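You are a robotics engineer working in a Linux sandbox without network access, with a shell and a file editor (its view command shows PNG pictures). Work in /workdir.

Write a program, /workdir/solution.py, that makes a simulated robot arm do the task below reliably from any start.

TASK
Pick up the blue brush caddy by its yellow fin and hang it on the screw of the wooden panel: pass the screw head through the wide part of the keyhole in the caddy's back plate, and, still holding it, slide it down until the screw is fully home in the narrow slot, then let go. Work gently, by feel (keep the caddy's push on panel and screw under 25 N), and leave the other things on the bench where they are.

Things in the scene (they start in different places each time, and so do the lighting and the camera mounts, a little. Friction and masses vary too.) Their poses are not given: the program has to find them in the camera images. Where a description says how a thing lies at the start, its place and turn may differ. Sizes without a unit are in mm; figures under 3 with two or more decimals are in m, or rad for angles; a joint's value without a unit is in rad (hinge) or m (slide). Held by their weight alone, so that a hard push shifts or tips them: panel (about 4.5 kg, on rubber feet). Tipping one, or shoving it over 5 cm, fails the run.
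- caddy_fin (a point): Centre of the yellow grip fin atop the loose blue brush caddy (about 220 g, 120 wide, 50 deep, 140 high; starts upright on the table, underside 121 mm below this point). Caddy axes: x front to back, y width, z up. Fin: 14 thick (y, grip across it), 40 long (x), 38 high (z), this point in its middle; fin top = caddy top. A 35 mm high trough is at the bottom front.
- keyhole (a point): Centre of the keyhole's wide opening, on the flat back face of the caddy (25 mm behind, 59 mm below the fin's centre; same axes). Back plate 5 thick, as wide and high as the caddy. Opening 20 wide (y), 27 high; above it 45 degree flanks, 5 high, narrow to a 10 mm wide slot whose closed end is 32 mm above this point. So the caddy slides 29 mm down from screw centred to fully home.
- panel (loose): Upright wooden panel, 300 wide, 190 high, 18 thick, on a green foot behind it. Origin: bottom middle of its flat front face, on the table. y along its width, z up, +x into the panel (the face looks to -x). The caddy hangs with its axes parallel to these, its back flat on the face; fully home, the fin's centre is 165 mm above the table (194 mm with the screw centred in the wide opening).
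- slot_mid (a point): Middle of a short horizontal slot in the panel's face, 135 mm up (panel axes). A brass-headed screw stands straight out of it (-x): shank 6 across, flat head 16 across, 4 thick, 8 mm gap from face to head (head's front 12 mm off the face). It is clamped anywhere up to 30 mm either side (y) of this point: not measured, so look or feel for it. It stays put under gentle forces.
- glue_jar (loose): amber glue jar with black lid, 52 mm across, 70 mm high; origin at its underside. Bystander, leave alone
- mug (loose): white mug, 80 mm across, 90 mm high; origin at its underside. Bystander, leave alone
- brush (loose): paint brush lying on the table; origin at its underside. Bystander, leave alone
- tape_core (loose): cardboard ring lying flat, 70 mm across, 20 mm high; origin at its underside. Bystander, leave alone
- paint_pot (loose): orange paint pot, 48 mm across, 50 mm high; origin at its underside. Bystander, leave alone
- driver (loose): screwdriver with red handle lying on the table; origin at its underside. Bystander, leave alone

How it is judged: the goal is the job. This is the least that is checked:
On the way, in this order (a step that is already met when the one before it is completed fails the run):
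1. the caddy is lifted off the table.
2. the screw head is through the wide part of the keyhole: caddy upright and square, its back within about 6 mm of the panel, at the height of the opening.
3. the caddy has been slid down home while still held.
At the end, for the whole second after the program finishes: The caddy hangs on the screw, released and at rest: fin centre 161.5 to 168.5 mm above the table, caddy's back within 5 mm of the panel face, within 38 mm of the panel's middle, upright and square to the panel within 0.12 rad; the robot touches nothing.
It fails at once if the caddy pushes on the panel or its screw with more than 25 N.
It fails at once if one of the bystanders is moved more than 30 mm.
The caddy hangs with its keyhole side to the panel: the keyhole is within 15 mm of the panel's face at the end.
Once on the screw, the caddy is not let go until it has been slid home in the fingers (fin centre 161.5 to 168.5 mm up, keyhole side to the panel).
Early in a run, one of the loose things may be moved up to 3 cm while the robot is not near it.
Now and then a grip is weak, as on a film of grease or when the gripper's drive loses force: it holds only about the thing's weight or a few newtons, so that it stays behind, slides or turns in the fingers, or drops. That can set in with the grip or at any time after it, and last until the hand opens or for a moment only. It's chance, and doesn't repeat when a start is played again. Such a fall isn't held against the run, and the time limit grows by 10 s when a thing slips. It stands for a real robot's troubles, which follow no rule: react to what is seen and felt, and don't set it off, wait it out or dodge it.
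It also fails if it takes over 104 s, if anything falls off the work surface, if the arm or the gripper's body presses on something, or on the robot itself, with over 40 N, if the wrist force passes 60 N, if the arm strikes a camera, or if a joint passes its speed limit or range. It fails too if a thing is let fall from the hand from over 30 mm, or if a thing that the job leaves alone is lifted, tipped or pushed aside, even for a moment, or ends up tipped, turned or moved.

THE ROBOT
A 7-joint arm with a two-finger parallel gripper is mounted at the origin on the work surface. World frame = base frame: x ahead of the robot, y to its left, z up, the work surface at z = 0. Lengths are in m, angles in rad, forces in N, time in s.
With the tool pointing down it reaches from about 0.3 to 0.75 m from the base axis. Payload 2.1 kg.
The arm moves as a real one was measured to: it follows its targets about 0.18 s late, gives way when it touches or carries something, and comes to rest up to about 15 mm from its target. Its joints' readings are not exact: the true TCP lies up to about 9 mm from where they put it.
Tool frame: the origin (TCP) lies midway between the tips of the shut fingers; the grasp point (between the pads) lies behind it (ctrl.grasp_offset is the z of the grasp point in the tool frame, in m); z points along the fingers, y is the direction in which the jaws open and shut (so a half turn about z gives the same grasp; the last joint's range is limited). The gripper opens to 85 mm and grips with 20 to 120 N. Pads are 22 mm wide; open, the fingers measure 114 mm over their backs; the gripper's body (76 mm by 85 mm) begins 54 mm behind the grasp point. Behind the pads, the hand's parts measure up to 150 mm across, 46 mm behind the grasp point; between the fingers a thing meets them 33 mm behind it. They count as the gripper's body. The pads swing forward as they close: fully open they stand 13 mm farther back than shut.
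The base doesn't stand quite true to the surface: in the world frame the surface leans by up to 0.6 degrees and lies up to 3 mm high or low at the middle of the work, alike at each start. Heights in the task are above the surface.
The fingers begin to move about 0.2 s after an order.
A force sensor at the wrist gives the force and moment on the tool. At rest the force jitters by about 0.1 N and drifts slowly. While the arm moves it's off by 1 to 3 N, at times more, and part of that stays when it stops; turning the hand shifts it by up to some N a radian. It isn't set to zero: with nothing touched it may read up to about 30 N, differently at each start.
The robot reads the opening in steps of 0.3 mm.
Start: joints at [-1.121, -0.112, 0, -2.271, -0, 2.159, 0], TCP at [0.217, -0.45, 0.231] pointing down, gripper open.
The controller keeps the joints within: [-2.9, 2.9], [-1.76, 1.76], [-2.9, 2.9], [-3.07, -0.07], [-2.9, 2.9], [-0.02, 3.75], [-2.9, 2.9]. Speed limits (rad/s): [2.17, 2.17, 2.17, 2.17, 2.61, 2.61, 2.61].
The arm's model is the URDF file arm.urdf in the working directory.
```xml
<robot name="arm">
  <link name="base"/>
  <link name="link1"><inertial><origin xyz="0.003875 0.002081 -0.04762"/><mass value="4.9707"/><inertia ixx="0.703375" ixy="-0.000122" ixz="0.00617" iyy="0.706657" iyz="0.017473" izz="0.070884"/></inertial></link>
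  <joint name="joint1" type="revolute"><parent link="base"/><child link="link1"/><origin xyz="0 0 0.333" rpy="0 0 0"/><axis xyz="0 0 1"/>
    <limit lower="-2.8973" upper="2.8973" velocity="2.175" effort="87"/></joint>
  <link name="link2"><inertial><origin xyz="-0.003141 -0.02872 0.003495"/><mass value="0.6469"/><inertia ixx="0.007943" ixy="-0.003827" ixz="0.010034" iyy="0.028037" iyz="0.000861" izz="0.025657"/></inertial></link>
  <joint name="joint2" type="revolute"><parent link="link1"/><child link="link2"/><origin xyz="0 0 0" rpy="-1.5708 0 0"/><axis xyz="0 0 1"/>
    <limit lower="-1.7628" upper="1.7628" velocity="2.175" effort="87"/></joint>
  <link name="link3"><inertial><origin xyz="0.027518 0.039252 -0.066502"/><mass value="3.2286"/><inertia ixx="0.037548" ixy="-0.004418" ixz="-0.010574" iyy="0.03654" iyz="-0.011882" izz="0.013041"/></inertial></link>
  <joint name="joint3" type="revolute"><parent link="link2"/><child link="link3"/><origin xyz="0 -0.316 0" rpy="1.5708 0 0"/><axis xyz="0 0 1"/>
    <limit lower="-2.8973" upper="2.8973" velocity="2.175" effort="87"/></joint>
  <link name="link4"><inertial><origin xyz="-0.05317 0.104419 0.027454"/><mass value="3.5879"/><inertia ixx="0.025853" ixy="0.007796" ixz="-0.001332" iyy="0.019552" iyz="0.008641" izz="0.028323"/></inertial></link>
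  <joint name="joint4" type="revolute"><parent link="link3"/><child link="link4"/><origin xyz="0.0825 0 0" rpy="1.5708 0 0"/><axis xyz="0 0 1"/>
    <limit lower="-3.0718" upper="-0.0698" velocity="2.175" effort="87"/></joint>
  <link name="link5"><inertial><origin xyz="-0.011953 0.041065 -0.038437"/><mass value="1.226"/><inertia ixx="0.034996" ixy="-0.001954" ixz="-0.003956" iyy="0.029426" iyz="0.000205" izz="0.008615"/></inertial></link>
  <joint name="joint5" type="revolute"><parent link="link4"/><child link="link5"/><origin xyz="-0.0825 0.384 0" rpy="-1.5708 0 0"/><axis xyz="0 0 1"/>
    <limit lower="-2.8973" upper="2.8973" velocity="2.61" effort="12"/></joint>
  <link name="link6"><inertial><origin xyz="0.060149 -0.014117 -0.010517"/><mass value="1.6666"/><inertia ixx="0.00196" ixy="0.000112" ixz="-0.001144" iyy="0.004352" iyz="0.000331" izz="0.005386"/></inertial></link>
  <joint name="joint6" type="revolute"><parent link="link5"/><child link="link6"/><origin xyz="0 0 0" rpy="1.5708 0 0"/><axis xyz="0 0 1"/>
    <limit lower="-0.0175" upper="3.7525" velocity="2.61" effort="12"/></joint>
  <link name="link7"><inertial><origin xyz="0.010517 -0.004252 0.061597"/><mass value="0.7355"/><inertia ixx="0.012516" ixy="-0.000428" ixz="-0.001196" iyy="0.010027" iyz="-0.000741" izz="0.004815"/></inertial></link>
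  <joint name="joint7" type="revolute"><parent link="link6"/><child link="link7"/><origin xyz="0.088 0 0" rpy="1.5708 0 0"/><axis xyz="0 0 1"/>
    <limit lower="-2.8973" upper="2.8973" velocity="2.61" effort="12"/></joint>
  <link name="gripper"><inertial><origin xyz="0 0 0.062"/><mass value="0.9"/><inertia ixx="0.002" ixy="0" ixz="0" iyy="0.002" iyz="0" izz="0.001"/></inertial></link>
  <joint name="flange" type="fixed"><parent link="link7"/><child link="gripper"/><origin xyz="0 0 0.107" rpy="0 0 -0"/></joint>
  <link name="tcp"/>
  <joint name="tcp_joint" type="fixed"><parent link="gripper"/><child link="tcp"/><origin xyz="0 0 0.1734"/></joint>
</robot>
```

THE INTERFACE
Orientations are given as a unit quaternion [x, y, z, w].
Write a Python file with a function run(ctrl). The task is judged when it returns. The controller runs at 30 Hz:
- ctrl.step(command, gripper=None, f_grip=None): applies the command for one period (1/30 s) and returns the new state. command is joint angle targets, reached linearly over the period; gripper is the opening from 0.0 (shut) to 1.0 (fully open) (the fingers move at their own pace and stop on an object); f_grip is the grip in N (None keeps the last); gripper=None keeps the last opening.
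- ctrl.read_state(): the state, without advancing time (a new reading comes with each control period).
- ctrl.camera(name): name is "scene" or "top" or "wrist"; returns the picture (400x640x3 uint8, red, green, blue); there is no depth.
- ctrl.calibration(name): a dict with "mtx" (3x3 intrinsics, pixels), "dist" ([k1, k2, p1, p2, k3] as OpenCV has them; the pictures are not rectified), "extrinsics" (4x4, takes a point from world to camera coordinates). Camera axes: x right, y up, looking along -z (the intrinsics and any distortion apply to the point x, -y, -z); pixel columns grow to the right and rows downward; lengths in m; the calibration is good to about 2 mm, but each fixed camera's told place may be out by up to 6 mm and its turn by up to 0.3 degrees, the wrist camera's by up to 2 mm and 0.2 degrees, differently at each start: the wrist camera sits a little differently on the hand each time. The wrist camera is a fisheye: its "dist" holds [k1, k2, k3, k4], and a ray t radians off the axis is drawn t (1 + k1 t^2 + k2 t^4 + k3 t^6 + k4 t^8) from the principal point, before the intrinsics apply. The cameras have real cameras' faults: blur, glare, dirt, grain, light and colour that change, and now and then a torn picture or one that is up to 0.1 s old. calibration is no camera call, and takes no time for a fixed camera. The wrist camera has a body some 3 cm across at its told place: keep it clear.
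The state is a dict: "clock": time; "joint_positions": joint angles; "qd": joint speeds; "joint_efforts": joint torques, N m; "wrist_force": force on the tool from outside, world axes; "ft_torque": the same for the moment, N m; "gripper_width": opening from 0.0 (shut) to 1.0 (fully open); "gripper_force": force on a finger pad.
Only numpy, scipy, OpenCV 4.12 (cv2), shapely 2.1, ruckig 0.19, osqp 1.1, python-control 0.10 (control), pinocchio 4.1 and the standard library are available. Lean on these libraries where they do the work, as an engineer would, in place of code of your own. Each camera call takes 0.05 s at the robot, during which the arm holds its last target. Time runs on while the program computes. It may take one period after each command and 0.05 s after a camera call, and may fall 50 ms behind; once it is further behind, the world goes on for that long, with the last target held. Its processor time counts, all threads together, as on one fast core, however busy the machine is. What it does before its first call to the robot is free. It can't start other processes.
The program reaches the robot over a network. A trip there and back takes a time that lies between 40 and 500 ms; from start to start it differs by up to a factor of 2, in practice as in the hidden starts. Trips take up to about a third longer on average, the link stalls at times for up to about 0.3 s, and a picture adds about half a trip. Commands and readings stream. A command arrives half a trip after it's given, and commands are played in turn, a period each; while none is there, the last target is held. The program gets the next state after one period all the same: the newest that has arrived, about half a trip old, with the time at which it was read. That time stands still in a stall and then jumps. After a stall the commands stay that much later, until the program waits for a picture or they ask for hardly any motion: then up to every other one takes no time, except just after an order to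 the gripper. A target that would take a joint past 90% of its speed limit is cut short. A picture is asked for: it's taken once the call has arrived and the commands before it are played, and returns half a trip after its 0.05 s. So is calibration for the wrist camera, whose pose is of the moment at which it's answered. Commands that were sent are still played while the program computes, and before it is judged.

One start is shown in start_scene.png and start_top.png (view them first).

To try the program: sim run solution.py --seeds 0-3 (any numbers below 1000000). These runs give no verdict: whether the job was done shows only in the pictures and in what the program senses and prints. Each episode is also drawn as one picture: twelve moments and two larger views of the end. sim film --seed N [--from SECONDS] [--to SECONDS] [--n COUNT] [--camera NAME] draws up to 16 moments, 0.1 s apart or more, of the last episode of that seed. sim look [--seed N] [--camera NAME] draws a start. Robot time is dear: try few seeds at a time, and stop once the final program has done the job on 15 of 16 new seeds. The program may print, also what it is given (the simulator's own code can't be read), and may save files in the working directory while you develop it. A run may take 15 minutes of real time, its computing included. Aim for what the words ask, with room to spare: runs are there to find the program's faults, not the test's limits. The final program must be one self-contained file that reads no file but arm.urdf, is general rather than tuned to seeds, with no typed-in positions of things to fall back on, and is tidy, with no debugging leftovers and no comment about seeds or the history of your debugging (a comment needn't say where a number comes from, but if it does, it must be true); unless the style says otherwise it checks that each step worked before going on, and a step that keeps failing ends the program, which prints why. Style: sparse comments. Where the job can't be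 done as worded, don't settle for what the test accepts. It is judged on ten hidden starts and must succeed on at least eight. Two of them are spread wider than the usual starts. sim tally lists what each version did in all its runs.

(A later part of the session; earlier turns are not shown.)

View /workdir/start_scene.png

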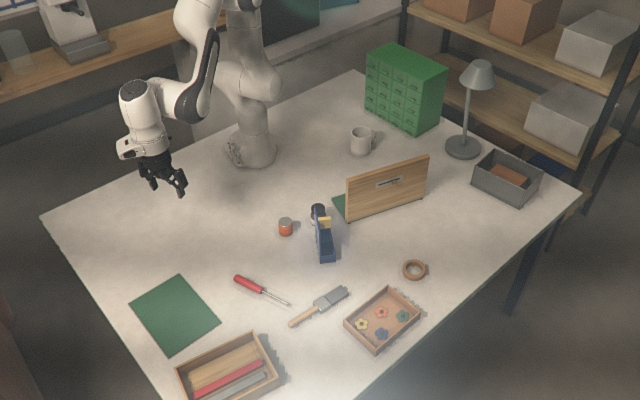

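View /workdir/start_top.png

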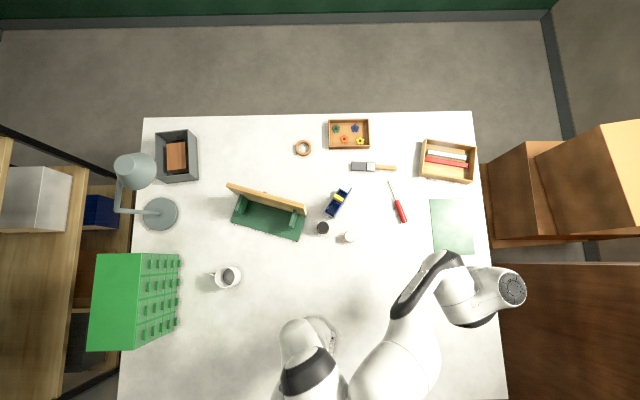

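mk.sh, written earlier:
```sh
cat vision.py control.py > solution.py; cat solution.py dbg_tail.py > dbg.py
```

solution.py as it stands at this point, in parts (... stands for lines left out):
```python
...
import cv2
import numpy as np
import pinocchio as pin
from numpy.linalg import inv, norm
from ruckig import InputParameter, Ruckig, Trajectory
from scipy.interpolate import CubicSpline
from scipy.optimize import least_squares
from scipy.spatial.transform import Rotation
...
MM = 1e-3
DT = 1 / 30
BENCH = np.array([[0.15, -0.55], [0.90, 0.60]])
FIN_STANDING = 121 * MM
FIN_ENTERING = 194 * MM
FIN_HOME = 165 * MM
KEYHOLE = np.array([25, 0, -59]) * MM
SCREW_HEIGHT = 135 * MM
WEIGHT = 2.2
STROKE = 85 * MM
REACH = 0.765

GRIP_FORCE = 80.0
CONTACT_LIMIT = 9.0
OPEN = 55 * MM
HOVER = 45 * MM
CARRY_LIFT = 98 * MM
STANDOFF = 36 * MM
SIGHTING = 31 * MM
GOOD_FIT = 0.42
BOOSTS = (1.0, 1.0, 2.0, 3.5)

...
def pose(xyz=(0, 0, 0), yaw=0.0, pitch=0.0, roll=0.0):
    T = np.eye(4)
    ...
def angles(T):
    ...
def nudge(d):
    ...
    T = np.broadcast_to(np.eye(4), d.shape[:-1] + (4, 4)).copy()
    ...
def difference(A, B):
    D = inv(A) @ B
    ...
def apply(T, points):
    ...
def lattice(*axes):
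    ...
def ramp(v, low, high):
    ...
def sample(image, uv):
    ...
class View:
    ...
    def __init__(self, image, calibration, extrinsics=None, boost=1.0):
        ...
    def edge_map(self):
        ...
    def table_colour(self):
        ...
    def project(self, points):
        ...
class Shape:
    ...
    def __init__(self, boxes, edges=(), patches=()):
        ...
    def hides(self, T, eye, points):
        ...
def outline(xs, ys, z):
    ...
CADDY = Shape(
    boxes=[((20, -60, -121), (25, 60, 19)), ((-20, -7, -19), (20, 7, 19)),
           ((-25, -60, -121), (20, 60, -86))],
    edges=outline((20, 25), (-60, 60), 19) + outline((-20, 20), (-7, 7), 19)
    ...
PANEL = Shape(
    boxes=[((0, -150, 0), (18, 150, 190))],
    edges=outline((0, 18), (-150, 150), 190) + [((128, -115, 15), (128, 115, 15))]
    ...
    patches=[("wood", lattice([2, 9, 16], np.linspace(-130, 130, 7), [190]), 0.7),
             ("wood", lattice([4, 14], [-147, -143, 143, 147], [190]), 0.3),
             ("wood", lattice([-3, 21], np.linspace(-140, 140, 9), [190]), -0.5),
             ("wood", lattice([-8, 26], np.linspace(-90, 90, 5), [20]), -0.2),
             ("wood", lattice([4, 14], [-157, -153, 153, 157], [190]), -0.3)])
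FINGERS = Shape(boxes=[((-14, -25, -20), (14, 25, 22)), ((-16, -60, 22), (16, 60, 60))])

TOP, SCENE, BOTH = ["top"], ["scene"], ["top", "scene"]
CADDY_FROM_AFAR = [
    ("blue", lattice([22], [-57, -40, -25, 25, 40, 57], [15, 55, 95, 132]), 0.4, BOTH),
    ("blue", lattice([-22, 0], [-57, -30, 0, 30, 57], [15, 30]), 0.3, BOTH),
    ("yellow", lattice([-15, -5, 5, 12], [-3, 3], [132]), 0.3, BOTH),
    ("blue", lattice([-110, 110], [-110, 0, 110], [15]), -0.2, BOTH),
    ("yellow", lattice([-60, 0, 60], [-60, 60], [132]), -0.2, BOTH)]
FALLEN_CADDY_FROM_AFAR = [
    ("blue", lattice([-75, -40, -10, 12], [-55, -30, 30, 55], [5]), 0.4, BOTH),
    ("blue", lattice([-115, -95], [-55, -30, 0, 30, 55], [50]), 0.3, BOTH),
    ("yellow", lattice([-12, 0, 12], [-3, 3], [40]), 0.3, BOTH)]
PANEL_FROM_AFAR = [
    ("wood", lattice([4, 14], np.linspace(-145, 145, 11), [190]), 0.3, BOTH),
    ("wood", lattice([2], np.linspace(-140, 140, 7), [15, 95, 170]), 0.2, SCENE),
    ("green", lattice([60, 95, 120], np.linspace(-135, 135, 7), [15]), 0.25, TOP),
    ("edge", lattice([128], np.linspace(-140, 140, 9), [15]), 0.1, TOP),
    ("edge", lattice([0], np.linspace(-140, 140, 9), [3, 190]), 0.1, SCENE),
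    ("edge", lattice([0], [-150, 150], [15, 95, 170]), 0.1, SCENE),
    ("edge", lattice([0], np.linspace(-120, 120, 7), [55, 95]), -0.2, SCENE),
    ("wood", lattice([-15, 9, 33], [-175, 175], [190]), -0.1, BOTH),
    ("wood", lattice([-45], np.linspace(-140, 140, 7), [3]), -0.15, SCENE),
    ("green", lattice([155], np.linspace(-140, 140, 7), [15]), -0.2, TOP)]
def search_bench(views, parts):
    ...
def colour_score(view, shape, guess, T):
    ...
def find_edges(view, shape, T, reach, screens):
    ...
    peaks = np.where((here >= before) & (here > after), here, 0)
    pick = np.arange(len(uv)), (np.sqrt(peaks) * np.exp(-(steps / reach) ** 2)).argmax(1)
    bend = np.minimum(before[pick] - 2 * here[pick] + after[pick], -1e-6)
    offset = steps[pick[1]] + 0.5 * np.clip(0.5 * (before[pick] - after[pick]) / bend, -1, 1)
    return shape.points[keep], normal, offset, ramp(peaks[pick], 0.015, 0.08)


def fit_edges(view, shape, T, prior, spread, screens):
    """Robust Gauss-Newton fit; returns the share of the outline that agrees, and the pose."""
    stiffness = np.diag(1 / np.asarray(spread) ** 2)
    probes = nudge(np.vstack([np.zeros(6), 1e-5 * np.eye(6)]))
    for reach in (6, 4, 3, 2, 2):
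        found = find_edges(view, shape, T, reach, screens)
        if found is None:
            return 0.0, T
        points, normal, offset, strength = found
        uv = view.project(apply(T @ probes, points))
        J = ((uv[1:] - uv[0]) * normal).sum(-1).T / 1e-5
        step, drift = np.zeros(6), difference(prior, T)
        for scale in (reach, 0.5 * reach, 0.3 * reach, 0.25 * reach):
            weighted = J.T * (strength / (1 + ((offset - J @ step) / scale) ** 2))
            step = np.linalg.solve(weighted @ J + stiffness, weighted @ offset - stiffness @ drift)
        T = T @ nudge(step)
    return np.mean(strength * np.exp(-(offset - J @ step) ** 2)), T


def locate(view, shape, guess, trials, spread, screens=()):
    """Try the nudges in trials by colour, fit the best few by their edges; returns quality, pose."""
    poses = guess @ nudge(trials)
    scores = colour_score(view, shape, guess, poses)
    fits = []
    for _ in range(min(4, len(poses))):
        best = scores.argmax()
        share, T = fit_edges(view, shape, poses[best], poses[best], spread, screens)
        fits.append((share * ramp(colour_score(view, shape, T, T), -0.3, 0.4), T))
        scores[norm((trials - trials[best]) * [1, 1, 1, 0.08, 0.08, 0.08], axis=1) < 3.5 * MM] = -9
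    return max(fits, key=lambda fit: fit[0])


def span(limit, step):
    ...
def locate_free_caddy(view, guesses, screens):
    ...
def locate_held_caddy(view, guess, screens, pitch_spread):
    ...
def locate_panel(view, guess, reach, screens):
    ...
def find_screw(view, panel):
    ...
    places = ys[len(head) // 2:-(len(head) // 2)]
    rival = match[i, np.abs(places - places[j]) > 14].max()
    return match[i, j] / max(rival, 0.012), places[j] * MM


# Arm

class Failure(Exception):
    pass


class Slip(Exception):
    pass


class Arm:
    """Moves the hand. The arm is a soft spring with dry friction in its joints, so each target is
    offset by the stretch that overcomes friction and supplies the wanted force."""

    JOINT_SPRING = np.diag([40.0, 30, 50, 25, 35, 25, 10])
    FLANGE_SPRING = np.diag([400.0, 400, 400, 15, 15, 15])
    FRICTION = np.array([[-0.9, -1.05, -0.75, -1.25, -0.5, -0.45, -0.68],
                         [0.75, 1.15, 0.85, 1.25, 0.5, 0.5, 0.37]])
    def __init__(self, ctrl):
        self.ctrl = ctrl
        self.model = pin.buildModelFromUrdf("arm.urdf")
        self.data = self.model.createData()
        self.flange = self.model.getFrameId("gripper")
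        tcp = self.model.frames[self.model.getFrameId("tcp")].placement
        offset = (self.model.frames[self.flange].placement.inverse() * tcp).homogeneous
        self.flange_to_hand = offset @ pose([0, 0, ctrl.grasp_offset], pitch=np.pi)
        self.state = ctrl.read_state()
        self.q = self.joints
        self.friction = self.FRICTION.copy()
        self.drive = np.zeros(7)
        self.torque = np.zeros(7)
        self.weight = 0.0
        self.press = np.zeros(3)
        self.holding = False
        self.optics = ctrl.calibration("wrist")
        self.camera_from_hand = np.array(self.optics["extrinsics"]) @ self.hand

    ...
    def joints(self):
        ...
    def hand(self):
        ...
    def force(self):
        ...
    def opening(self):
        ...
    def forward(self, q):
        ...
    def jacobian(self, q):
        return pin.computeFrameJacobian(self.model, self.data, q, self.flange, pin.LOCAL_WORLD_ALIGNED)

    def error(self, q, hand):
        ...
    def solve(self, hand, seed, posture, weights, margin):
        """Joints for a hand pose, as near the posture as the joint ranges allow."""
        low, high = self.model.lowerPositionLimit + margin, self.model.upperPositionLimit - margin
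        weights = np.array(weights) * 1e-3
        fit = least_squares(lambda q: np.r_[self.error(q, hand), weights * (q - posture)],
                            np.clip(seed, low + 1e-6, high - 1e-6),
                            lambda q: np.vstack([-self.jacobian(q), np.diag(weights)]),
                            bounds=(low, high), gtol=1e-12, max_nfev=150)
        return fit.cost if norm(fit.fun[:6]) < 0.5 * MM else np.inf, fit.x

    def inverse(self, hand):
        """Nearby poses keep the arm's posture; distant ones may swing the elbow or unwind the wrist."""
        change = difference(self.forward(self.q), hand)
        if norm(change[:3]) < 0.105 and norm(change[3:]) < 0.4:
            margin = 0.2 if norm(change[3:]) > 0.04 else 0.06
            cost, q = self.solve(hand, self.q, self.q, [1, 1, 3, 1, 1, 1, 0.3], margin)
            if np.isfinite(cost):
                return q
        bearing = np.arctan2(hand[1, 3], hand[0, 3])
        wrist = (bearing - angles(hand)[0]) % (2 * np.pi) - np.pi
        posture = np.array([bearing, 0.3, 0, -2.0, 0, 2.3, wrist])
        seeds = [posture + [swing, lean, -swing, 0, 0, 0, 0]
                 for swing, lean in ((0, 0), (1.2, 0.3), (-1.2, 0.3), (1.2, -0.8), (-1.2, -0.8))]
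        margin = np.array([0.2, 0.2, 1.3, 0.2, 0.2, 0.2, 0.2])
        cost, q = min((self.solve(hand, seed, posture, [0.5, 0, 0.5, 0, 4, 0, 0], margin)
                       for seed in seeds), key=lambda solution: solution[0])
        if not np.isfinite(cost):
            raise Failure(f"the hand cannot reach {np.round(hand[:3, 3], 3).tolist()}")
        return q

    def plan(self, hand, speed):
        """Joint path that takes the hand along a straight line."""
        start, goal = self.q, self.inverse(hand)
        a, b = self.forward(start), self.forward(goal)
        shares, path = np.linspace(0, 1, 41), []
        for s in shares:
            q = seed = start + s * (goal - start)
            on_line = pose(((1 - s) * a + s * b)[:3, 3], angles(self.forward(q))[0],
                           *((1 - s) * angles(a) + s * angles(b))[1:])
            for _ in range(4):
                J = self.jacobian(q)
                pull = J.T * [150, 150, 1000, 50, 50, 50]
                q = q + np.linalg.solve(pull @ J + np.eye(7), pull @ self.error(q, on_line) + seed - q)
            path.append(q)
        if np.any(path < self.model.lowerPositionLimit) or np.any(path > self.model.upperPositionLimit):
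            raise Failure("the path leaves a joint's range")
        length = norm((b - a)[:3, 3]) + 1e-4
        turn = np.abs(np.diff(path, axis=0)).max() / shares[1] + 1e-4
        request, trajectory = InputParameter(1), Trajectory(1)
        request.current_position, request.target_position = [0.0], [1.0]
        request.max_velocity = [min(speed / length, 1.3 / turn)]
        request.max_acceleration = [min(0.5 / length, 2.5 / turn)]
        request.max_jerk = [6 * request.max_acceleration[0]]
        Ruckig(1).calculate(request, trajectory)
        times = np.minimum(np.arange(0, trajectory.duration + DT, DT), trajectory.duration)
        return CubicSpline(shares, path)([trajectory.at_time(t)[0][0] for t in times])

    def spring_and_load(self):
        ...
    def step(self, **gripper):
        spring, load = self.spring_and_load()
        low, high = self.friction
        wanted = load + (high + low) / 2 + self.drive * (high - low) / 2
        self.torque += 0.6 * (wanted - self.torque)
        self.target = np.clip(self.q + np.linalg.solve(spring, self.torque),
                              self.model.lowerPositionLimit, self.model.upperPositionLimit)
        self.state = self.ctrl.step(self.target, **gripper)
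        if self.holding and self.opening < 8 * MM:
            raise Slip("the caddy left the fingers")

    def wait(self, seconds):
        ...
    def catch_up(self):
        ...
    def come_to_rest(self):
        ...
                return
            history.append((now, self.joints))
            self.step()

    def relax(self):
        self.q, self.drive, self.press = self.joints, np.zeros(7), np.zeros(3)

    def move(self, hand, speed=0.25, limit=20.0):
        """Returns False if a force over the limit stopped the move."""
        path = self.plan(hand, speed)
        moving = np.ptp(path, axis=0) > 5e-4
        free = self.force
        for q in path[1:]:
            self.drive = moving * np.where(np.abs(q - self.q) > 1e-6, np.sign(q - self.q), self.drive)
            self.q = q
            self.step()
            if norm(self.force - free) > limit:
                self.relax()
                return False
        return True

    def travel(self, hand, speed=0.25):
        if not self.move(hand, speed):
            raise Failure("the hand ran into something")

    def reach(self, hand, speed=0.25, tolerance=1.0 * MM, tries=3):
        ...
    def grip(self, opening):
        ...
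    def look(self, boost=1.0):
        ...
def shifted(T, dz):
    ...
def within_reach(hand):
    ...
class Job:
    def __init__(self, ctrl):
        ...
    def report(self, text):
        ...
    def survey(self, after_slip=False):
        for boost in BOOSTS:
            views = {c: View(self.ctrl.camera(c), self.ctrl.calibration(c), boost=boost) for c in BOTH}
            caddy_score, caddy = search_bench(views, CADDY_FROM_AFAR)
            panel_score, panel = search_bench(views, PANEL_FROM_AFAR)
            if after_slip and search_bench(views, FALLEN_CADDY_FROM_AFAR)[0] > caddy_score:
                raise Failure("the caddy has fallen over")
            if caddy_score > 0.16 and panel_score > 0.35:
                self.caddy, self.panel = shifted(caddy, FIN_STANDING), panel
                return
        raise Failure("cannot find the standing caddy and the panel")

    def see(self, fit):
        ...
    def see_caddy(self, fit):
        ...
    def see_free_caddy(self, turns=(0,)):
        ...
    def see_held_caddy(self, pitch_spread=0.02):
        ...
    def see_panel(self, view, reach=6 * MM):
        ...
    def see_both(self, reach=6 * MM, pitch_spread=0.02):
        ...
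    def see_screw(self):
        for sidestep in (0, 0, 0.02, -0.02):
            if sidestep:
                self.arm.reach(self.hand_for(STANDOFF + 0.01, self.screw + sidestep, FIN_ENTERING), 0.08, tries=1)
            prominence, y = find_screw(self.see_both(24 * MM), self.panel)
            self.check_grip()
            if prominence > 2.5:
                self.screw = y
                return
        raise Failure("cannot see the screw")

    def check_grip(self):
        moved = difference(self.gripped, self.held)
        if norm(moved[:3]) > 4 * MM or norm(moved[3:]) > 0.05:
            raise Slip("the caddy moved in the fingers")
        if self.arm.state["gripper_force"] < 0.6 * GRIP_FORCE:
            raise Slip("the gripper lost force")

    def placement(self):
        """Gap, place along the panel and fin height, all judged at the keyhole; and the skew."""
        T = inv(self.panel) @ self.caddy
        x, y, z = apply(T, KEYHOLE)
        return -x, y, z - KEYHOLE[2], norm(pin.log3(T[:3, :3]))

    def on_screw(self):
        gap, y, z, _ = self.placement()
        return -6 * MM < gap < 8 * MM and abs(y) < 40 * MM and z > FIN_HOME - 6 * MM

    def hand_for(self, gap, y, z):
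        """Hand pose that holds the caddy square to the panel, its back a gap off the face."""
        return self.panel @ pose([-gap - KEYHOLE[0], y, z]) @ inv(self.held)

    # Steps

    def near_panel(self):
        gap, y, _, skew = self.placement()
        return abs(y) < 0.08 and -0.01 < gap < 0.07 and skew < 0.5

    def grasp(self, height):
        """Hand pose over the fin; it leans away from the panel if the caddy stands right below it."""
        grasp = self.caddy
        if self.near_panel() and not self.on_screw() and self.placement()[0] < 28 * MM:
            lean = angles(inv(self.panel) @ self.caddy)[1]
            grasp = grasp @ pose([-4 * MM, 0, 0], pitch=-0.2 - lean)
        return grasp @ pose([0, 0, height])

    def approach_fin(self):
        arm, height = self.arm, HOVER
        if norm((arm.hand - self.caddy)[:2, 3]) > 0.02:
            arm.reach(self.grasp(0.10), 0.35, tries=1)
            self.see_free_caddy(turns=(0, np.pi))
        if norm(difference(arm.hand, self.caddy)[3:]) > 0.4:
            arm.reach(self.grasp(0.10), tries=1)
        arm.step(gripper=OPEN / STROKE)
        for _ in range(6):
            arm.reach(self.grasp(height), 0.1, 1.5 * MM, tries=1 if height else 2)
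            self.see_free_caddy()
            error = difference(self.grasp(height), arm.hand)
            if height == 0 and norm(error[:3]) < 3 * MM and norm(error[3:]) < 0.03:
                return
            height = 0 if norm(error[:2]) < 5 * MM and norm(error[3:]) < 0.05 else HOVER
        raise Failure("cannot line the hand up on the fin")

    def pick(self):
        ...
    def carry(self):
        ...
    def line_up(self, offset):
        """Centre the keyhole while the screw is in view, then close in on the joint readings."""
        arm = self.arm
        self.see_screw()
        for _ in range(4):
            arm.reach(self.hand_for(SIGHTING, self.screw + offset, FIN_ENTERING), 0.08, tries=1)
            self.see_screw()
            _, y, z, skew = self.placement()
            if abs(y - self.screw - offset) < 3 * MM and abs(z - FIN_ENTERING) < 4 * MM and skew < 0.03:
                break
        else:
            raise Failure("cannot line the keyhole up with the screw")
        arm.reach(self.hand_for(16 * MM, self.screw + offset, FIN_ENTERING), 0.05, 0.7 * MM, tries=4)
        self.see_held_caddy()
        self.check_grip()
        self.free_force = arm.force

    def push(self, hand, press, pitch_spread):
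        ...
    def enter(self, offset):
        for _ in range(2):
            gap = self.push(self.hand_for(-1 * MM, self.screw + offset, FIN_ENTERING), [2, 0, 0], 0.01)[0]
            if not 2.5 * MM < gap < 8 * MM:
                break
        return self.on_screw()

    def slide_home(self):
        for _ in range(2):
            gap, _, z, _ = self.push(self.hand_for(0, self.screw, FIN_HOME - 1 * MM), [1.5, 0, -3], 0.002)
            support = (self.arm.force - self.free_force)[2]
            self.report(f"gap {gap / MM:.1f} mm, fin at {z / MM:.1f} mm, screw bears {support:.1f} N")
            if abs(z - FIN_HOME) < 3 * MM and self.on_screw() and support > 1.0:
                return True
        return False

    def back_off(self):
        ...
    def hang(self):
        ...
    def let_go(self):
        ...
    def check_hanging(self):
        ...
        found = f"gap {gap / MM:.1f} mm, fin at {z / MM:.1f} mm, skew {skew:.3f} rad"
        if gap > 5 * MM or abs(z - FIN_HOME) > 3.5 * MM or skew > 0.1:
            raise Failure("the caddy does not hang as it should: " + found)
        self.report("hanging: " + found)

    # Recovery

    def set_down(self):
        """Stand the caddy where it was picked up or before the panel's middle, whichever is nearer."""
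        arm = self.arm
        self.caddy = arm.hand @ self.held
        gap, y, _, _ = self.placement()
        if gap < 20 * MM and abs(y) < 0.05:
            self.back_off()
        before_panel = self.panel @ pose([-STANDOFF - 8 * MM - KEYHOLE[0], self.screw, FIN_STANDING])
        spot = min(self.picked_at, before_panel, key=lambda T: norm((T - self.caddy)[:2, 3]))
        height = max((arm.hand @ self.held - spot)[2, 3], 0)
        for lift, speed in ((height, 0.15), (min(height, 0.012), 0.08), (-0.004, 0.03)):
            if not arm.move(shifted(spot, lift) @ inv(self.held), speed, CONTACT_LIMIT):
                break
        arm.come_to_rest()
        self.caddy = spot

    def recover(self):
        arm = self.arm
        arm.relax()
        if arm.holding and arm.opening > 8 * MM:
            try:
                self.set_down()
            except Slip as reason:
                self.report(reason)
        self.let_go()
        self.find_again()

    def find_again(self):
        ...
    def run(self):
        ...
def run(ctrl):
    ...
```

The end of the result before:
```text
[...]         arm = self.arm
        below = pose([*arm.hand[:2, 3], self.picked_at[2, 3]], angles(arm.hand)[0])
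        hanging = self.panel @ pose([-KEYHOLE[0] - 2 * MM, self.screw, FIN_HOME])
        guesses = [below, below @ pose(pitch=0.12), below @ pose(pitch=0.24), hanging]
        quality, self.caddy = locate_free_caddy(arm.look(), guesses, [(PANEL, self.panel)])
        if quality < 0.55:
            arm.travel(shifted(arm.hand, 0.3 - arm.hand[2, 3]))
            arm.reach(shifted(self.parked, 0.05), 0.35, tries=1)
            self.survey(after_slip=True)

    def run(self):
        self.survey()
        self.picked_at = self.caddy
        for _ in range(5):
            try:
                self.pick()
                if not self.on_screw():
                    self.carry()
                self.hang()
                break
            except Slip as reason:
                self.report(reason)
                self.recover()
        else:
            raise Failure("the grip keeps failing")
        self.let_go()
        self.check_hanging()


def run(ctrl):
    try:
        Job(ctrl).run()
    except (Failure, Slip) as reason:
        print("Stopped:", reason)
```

```bash
cd /workdir; python - <<'E'
def sub(s,*pairs):
    for a,b in pairs:
        assert a in s,a
        s=s.replace(a,b)
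    return s
s=open('vision.py').read()
s=sub(s,("def fit_edges(view, shape, T, prior, spread, screens):","def fit_edges(view, shape, prior, spread, screens):"),
("    stiffness = np.diag(1 /","    T, stiffness = prior, np.diag(1 /"),
("poses[best], poses[best], spread","poses[best], spread"),
("trials, spread, screens=()):","trials, spread, screens):"),
('"""Try the nudges in trials by colour, fit the best few by their edges; returns quality, pose."""','"""Rank the trial nudges by colour, fit the best few by their edges; returns quality, pose."""'),
("CONTACT_LIMIT = 9.0\n","CONTACT_LIMIT = 9.0\nBUMP_LIMIT = 12.0\n"),
("TOP, SCENE, BOTH =","# For the fixed cameras: (map, points with heights above the table, weight, cameras).\nTOP, SCENE, BOTH ="))
open('vision.py','w').write(s)
s=open('control.py').read()
a=s.index("    def near_panel");b=s.index("    def approach_fin");blk=s[a:b];s=s[:a]+s[b:]
s=s.replace("    def hand_for",blk+"    def hand_for").replace("    def placement","    # Where things are\n\n    def placement")
a=s.index("    def set_down");b=s.index("    def recover")
s=s[:a]+'''    def set_down(self):
        """Stand the caddy where it was picked up or before the panel's middle, the nearer first."""
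        arm = self.arm
        self.caddy = arm.hand @ self.held
        if self.near_panel() and self.placement()[0] < 20 * MM:
            self.back_off()
        by_panel = self.panel @ pose([-STANDOFF - 8 * MM - KEYHOLE[0], self.screw, FIN_STANDING])
        for spot in sorted((self.picked_at, by_panel), key=lambda T: norm((T - self.caddy)[:2, 3])):
            height = max((arm.hand @ self.held - spot)[2, 3], 0)
            arm.travel(shifted(spot, height) @ inv(self.held), 0.15)
            if arm.move(shifted(spot, min(height, 0.012)) @ inv(self.held), 0.08, CONTACT_LIMIT):
                arm.move(shifted(spot, -0.004) @ inv(self.held), 0.03, CONTACT_LIMIT)
            arm.come_to_rest()
            self.see_held_caddy()
            if (self.caddy - spot)[2, 3] < 8 * MM:
                return
            arm.travel(shifted(spot, CARRY_LIFT) @ inv(self.held), 0.15)
        raise Failure("no clear place to stand the caddy")

'''+s[b:]
s=sub(s,("def move(self, hand, speed=0.25, limit=20.0):","def move(self, hand, speed, limit):"),
("        free = self.force\n","        free = self.force\n        limit += 4 * np.ptp(path[:, 6])  # turning the hand shifts the force reading\n"),
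("if not self.move(hand, speed):","if not self.move(hand, speed, BUMP_LIMIT):"),
("        return pin.computeFrameJacobian(self.model, self.data, q, self.flange, pin.LOCAL_WORLD_ALIGNED)","        return pin.computeFrameJacobian(self.model, self.data, q, self.flange,\n                                        pin.LOCAL_WORLD_ALIGNED)"),
('"""Nearby poses keep the arm\'s posture; distant ones may swing the elbow or unwind the wrist."""','"""Near poses keep the arm\'s posture; far ones may swing the elbow or unwind the wrist."""'),
("                q = q + np.linalg.solve(pull @ J + np.eye(7), pull @ self.error(q, on_line) + seed - q)","                q = q + np.linalg.solve(pull @ J + np.eye(7),\n                                        pull @ self.error(q, on_line) + seed - q)"),
("        if np.any(path < self.model.lowerPositionLimit) or np.any(path > self.model.upperPositionLimit):","        if np.any(path < self.low) or np.any(path > self.high):"),
("low, high = self.model.lowerPositionLimit + margin, self.model.upperPositionLimit - margin","low, high = self.low + margin, self.high - margin"),
("np.clip(self.q + np.linalg.solve(spring, self.torque),\n                              self.model.lowerPositionLimit, self.model.upperPositionLimit)","np.clip(self.q + np.linalg.solve(spring, self.torque), self.low, self.high)"),
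("        self.flange = self.model","        self.low, self.high = self.model.lowerPositionLimit, self.model.upperPositionLimit\n        self.flange = self.model"),
("        self.q = self.joints\n        self.friction","        self.q = self.target = self.joints\n        self.friction"),
("            self.drive = moving * np.where(np.abs(q - self.q) > 1e-6, np.sign(q - self.q), self.drive)","            change = q - self.q\n            self.drive = moving * np.where(np.abs(change) > 1e-6, np.sign(change), self.drive)"),
("{c: View(self.ctrl.camera(c), self.ctrl.calibration(c), boost=boost) for c in BOTH}","{c: View(self.ctrl.camera(c), self.ctrl.calibration(c), boost=boost)\n                     for c in BOTH}"),
("                self.arm.reach(self.hand_for(STANDOFF + 0.01, self.screw + sidestep, FIN_ENTERING), 0.08, tries=1)","                aside = self.hand_for(STANDOFF + 0.01, self.screw + sidestep, FIN_ENTERING)\n                self.arm.reach(aside, 0.08, tries=1)"),
('"""Hand pose over the fin; it leans away from the panel if the caddy stands right below it."""','"""Hand pose over the fin; it leans away if the caddy stands close to the panel."""'),
("            if abs(y - self.screw - offset) < 3 * MM and abs(z - FIN_ENTERING) < 4 * MM and skew < 0.03:","            centred = abs(y - self.screw - offset) < 3 * MM and abs(z - FIN_ENTERING) < 4 * MM\n            if centred and skew < 0.03:"),
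("        arm.reach(self.hand_for(16 * MM, self.screw + offset, FIN_ENTERING), 0.05, 0.7 * MM, tries=4)","        close = self.hand_for(16 * MM, self.screw + offset, FIN_ENTERING)\n        arm.reach(close, 0.05, 0.7 * MM, tries=4)"),
("            gap = self.push(self.hand_for(-1 * MM, self.screw + offset, FIN_ENTERING), [2, 0, 0], 0.01)[0]","            flat = self.hand_for(-1 * MM, self.screw + offset, FIN_ENTERING)\n            gap = self.push(flat, [2, 0, 0], pitch_spread=0.01)[0]"),
("            gap, _, z, _ = self.push(self.hand_for(0, self.screw, FIN_HOME - 1 * MM), [1.5, 0, -3], 0.002)","            home = self.hand_for(0, self.screw, FIN_HOME - 1 * MM)\n            z = self.push(home, [1.5, 0, -3], pitch_spread=0.002)[2]"),
('f"gap {gap / MM:.1f} mm, fin at {z / MM:.1f} mm, screw bears {support:.1f} N"','f"slid down: fin at {z / MM:.1f} mm, screw bears {support:.1f} N"'),
("class Failure(Exception):\n    pass","class Failure(Exception):\n    \"\"\"Ends the program.\"\"\""),
("class Slip(Exception):\n    pass","class Slip(Exception):\n    \"\"\"Calls for a new grip.\"\"\""))
open('control.py','w').write(s)
E
sh mk.sh; awk 'length>100{print FNR": "$0}' solution.py; python -m pyflakes solution.py 2>/dev/null; sim run solution.py --seeds 100-107 | cut -c1-140
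```

```text
seed 100: ran (29.82 s, 1.68 s of it while the program computed)
  peaks (forces smoothed over 0.04 s; joint_speed as a share of its limit): {'wrist_N': 4.1, 'joint_speed': 0.41}
  printed:
     10.0 s  caddy lifted
     23.1 s  screw head through the keyhole
     25.5 s  slid down: fin at 166.4 mm, screw bears 5.0 N
     28.3 s  hanging: gap 0.8 mm, fin at 165.4 mm, skew 0.002 rad
seed 101: ran (30.51 s, 1.66 s of it while the program computed)
  peaks (forces smoothed over 0.04 s; joint_speed as a share of its limit): {'wrist_N': 3.15, 'joint_speed': 0.3}
  printed:
     10.9 s  caddy lifted
     23.6 s  screw head through the keyhole
     26.1 s  slid down: fin at 166.6 mm, screw bears 4.2 N
     28.9 s  hanging: gap 0.8 mm, fin at 166.6 mm, skew 0.005 rad
seed 102: ran (31.07 s, 1.61 s of it while the program computed)
  peaks (forces smoothed over 0.04 s; joint_speed as a share of its limit): {'wrist_N': 3.62, 'joint_speed': 0.49}
  printed:
     11.4 s  caddy lifted
     24.1 s  screw head through the keyhole
     26.7 s  slid down: fin at 166.4 mm, screw bears 5.3 N
     29.6 s  hanging: gap 0.7 mm, fin at 166.2 mm, skew 0.008 rad
seed 103: ran (31.73 s, 1.61 s of it while the program computed)
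  peaks (forces smoothed over 0.04 s; joint_speed as a share of its limit): {'wrist_N': 4.78, 'joint_speed': 0.5}
  printed:
     11.1 s  caddy lifted
     24.8 s  screw head through the keyhole
     27.3 s  slid down: fin at 166.1 mm, screw bears 4.8 N
     30.2 s  hanging: gap 0.7 mm, fin at 166.2 mm, skew 0.007 rad
seed 104: ran (29.72 s, 1.62 s of it while the program computed)
  peaks (forces smoothed over 0.04 s; joint_speed as a share of its limit): {'wrist_N': 4.82, 'joint_speed': 0.5}
  printed:
      9.9 s  caddy lifted
     23.1 s  screw head through the keyhole
     25.5 s  slid down: fin at 166.5 mm, screw bears 4.7 N
     28.2 s  hanging: gap 0.7 mm, fin at 165.7 mm, skew 0.002 rad
seed 105: ran (28.27 s, 1.74 s of it while the program computed)
  peaks (forces smoothed over 0.04 s; joint_speed as a share of its limit): {'wrist_N': 3.42, 'joint_speed': 0.31}
  printed:
     10.0 s  caddy lifted
     21.5 s  screw head through the keyhole
     24.1 s  slid down: fin at 165.8 mm, screw bears 4.3 N
     26.8 s  hanging: gap 0.9 mm, fin at 165.7 mm, skew 0.005 rad
seed 106: ran (31.01 s, 1.63 s of it while the program computed)
  peaks (forces smoothed over 0.04 s; joint_speed as a share of its limit): {'wrist_N': 4.89, 'joint_speed': 0.49}
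  printed:
     10.8 s  caddy lifted
     24.4 s  screw head through the keyhole
     26.7 s  slid down: fin at 166.3 mm, screw bears 4.4 N
     29.5 s  hanging: gap 0.8 mm, fin at 166.5 mm, skew 0.004 rad
seed 107: ran (30.23 s, 1.68 s of it while the program computed)
  peaks (forces smoothed over 0.04 s; joint_speed as a share of its limit): {'wrist_N': 3.1, 'joint_speed': 0.49}
  printed:
     10.2 s  caddy lifted
     23.4 s  screw head through the keyhole
     25.8 s  slid down: fin at 166.1 mm, screw bears 4.1 N
     28.8 s  hanging: gap 0.5 mm, fin at 165.8 mm, skew 0.003 rad
seed 100 drawn, picture: /workdir/pics/film_62_100.png
seed 101 drawn, picture: /workdir/pics/film_62_101.png
seed 102 drawn, picture: /workdir/pics/film_62_102.png
seed 103 drawn, picture: /workdir/pics/film_62_103.png
seed 104 drawn, picture: /workdir/pics/film_62_104.png
seed 105 drawn, picture: /workdir/pics/film_62_105.png
seed 106 drawn, picture: /workdir/pics/film_62_106.png
seed 107 drawn, picture: /workdir/pics/film_62_107.png
8 run
```

```bash
cd /workdir; sim run solution.py --seeds 108-115 | cut -c1-140
```

```text
seed 108: ran (31.86 s, 1.82 s of it while the program computed)
  peaks (forces smoothed over 0.04 s; joint_speed as a share of its limit): {'wrist_N': 3.21, 'joint_speed': 0.32}
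  printed:
     12.3 s  caddy lifted
     25.1 s  screw head through the keyhole
     27.5 s  slid down: fin at 166.3 mm, screw bears 4.6 N
     30.4 s  hanging: gap 1.2 mm, fin at 166.2 mm, skew 0.017 rad
seed 109: ran (31.47 s, 1.68 s of it while the program computed)
  peaks (forces smoothed over 0.04 s; joint_speed as a share of its limit): {'wrist_N': 5.14, 'joint_speed': 0.5}
  printed:
     10.7 s  caddy lifted
     24.6 s  screw head through the keyhole
     27.0 s  slid down: fin at 166.0 mm, screw bears 4.5 N
     30.0 s  hanging: gap 0.9 mm, fin at 165.3 mm, skew 0.009 rad
seed 110: ran (34.01 s, 1.64 s of it while the program computed)
  peaks (forces smoothed over 0.04 s; joint_speed as a share of its limit): {'wrist_N': 4.14, 'joint_speed': 0.48}
  printed:
     10.5 s  caddy lifted
     26.9 s  screw head through the keyhole
     29.6 s  slid down: fin at 166.2 mm, screw bears 4.3 N
     32.5 s  hanging: gap 0.7 mm, fin at 165.9 mm, skew 0.006 rad
seed 111: ran (28.22 s, 1.77 s of it while the program computed)
  peaks (forces smoothed over 0.04 s; joint_speed as a share of its limit): {'wrist_N': 2.77, 'joint_speed': 0.4}
  printed:
     10.0 s  caddy lifted
     21.6 s  screw head through the keyhole
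     23.9 s  slid down: fin at 166.4 mm, screw bears 4.4 N
     26.7 s  hanging: gap 0.5 mm, fin at 166.5 mm, skew 0.005 rad
seed 112: ran (33.18 s, 1.66 s of it while the program computed)
  peaks (forces smoothed over 0.04 s; joint_speed as a share of its limit): {'wrist_N': 3.86, 'joint_speed': 0.49}
  printed:
     11.1 s  caddy lifted
     26.3 s  screw head through the keyhole
     28.8 s  slid down: fin at 166.1 mm, screw bears 4.3 N
     31.7 s  hanging: gap 0.7 mm, fin at 166.6 mm, skew 0.011 rad
seed 113: ran (29.32 s, 1.57 s of it while the program computed)
  peaks (forces smoothed over 0.04 s; joint_speed as a share of its limit): {'wrist_N': 3.18, 'joint_speed': 0.44}
  printed:
      9.6 s  caddy lifted
     22.9 s  screw head through the keyhole
     25.2 s  slid down: fin at 166.3 mm, screw bears 4.6 N
     27.9 s  hanging: gap 0.6 mm, fin at 165.8 mm, skew 0.003 rad
seed 114: ran (30.68 s, 1.76 s of it while the program computed)
  peaks (forces smoothed over 0.04 s; joint_speed as a share of its limit): {'wrist_N': 3.84, 'joint_speed': 0.5}
  printed:
     10.9 s  caddy lifted
     23.4 s  screw head through the keyhole
     25.9 s  slid down: fin at 166.0 mm, screw bears 4.0 N
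     29.1 s  hanging: gap 0.7 mm, fin at 165.3 mm, skew 0.009 rad
seed 115: ran (28.77 s, 1.62 s of it while the program computed)
  peaks (forces smoothed over 0.04 s; joint_speed as a share of its limit): {'wrist_N': 3.09, 'joint_speed': 0.3}
  printed:
      9.7 s  caddy lifted
     22.1 s  screw head through the keyhole
     24.6 s  slid down: fin at 166.6 mm, screw bears 4.5 N
     27.3 s  hanging: gap 0.5 mm, fin at 167.0 mm, skew 0.006 rad
seed 108 drawn, picture: /workdir/pics/film_70_108.png
seed 109 drawn, picture: /workdir/pics/film_70_109.png
seed 110 drawn, picture: /workdir/pics/film_70_110.png
seed 111 drawn, picture: /workdir/pics/film_70_111.png
seed 112 drawn, picture: /workdir/pics/film_70_112.png
seed 113 drawn, picture: /workdir/pics/film_70_113.png
seed 114 drawn, picture: /workdir/pics/film_70_114.png
seed 115 drawn, picture: /workdir/pics/film_70_115.png
8 run
```

```bash
cd /workdir; python - <<'E'
import cv2,glob,numpy as np
o=[]
for s in range(100,116):
    im=cv2.imread(glob.glob(f'pics/film_*_{s}.png')[0])
    o.append(np.hstack([cv2.resize(im[450+40:450+170,900+110:900+260],(225,195),interpolation=cv2.INTER_CUBIC),im[790:985,170:420]]))
cv2.imwrite('m.png',np.vstack([np.hstack(o[i:i+4]) for i in range(0,16,4)]))
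E
cat > t11.py <<'E'
from solution import *
import pickle
np.set_printoptions(precision=1,suppress=True)
D=pickle.load(open('d/fix0.pkl','rb'))
class C:
    grasp_offset=-.0187
    def __init__(s): s.s=dict(D['s'],gripper_width=.155,gripper_force=80);s.arm=None;s.block=None
    def read_state(s): return s.s
    def calibration(s,n): return D[n][1]
    def step(s,u,**k):
        s.s=dict(s.s,clock=s.s['clock']+DT)
        p=s.arm.forward(s.arm.q)[:3,3]
        if s.block is not None and norm(p[:2]-s.block)<.03 and p[2]<.145: s.s['wrist_force']=D['s']['wrist_force']+[0,0,10]
        else: s.s.update(joint_positions=s.arm.q.copy(),wrist_force=D['s']['wrist_force'])
        return s.s
for name,where,held,block in (('at lift',None,pose([0,0,-.015]),0),('waypoint',(.09,.12,.22),pose([0,0,-.006],pitch=.03),0),('turned',(.031,.01,.194),pose(pitch=.15),0),('close',(.016,.01,.194),pose(pitch=.06),0),('blocked',(.031,.01,.194),np.eye(4),1)):
    c=C();j=Job(c);a=c.arm=j.arm;j.panel=pose([.6,.18,0],2.35);j.picked_at=pose([.58,-.15,.121],1.05);j.screw=.01
    a.reach(shifted(j.picked_at,.1));a.reach(shifted(j.picked_at,.015) if where is None else j.hand_for(*where));j.held=held;a.holding=True
    if block:c.block=apply(j.panel,[-.069,.01,0])[:2]
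    def see(j=j): j.caddy=j.arm.hand@j.held
    j.see_held_caddy=see;t=c.s['clock'];j.set_down()
    print(name,j.caddy[:3,3]*1e3,angles(j.caddy)*1e3,'gap',round(j.placement()[0]*1e3),round(c.s['clock']-t,1),'s')
E
python t11.py; sim tally solution.py | tail -8; grep -nE "seed [0-9]|pickle|TODO|debug" solution.py
```

View /workdir/m.png

```text
at lift [ 580. -150.  117.] [1050.    0.    0.] gap 214 0.9 s
waypoint [641.4 123.9 117. ] [2350.   -0.    0.] gap 44 3.7 s
turned [641.4 123.9 117. ] [2350.   -0.    0.] gap 44 2.9 s
close [641.4 123.9 117. ] [2350.   -0.    0.] gap 44 4.1 s
blocked [ 580. -150.  117.] [1050.    0.    0.] gap 214 7.4 s
version 9, dbg2.py: 2 runs, on seeds 20-21; peak wrist force 5 N, highest fall 0 mm, largest shift of a thing to be left alone 0 mm
version 10, dbg2.py: 2 runs, on seeds 22-23; peak wrist force 5 N, highest fall 49 mm, largest shift of a thing to be left alone 0 mm
version 11, dbg2.py: 1 runs, on seeds 24; peak wrist force 9 N, highest fall 12 mm, largest shift of a thing to be left alone 0 mm
version 12, dbg2.py: 1 runs, on seeds 25; peak wrist force 7 N, highest fall 0 mm, largest shift of a thing to be left alone 0 mm
version 13, dbg2.py: 4 runs, on seeds 20-23; peak wrist force 5 N, highest fall 76 mm, largest shift of a thing to be left alone 53 mm
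version 14, dbg2.py: 2 runs, on seeds 26-27; peak wrist force 5 N, highest fall 49 mm, largest shift of a thing to be left alone 0 mm
version 15, dbg2.py: 1 runs, on seeds 28; peak wrist force 9 N, highest fall 12 mm, largest shift of a thing to be left alone 0 mm
version 16, solution.py as it stands: 16 runs, on seeds 100-115; peak wrist force 5 N, highest fall 0 mm, largest shift of a thing to be left alone 0 mm
```

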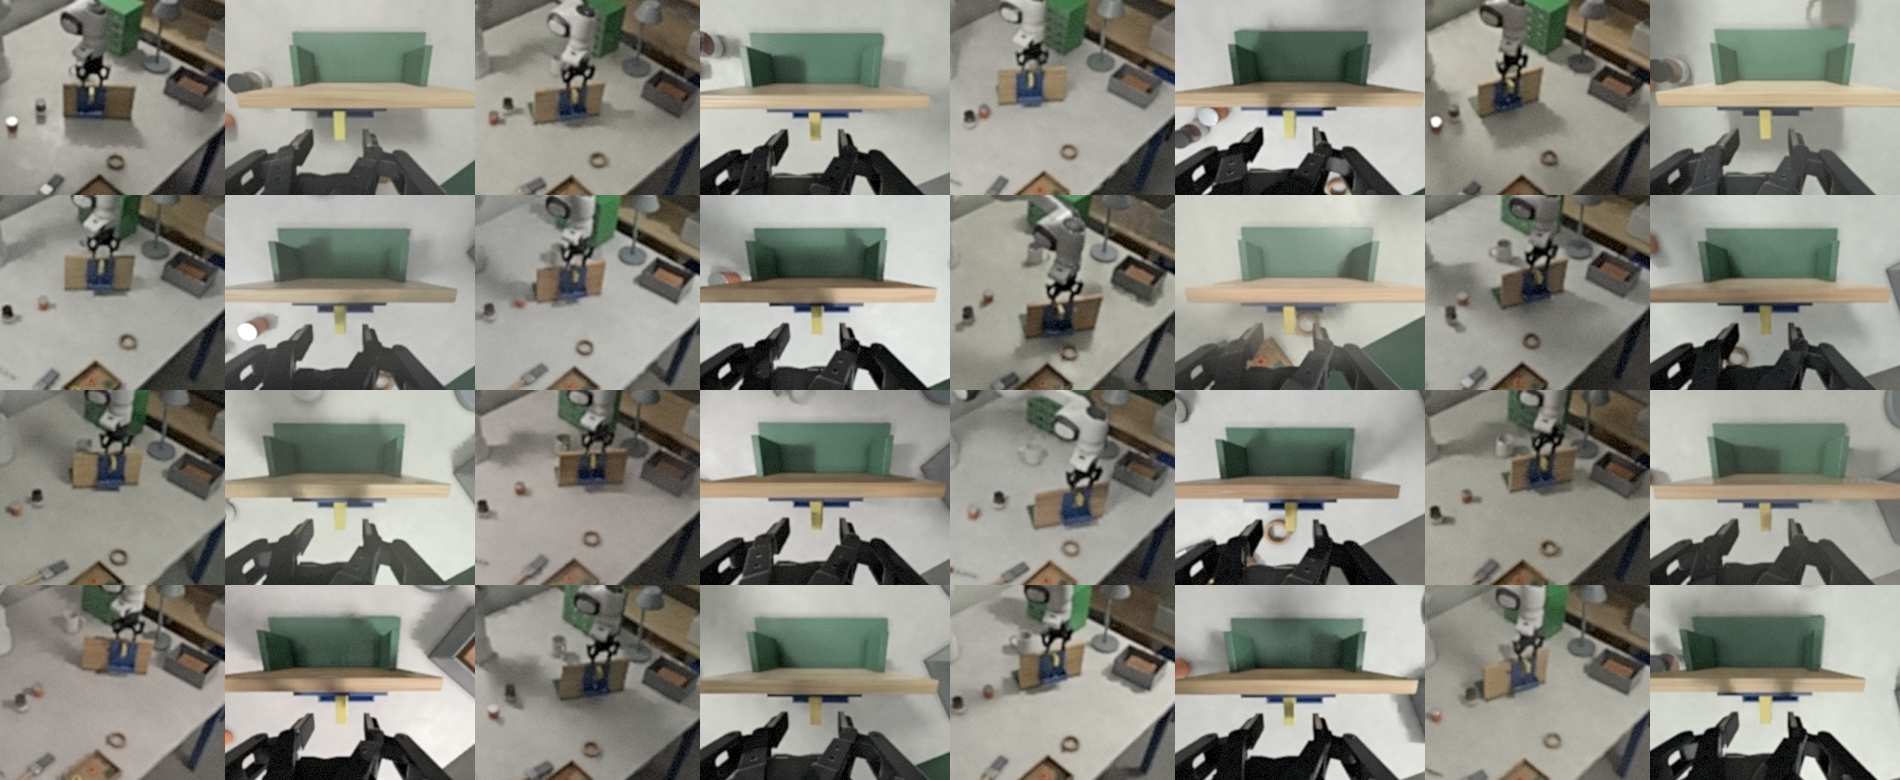

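```bash
cd /workdir; sim tally | head -12 | cut -c1-190; mkdir -p dev; mv base.py coarse.py control.py vision.py viz.py show.py dbg*.py inj.py id.py p0.py p1.py t[0-9]*.py *.sh log log1 m.png m2.png d dev/; rm -rf __pycache__; ls
```

```text
versions 1-4: 20 runs
version 5, dbg.py: 1 runs, on seeds 4; peak wrist force 4 N, highest fall 0 mm, largest shift of a thing to be left alone 0 mm
version 6, dbg.py: 8 runs, on seeds 0-3,5-8; peak wrist force 4 N, highest fall 0 mm, largest shift of a thing to be left alone 0 mm
version 7, dbg.py: 4 runs, on seeds 6,9-11; peak wrist force 4 N, highest fall 0 mm, largest shift of a thing to be left alone 0 mm
version 8, dbg.py: 8 runs, on seeds 6,11-17; peak wrist force 5 N, highest fall 0 mm, largest shift of a thing to be left alone 0 mm
version 9, dbg2.py: 2 runs, on seeds 20-21; peak wrist force 5 N, highest fall 0 mm, largest shift of a thing to be left alone 0 mm
version 10, dbg2.py: 2 runs, on seeds 22-23; peak wrist force 5 N, highest fall 49 mm, largest shift of a thing to be left alone 0 mm
version 11, dbg2.py: 1 runs, on seeds 24; peak wrist force 9 N, highest fall 12 mm, largest shift of a thing to be left alone 0 mm
version 12, dbg2.py: 1 runs, on seeds 25; peak wrist force 7 N, highest fall 0 mm, largest shift of a thing to be left alone 0 mm
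version 13, dbg2.py: 4 runs, on seeds 20-23; peak wrist force 5 N, highest fall 76 mm, largest shift of a thing to be left alone 53 mm
version 14, dbg2.py: 2 runs, on seeds 26-27; peak wrist force 5 N, highest fall 49 mm, largest shift of a thing to be left alone 0 mm
version 15, dbg2.py: 1 runs, on seeds 28; peak wrist force 9 N, highest fall 12 mm, largest shift of a thing to be left alone 0 mm
arm.urdf
dev
pics
solution.py
start_scene.png
start_top.png
```

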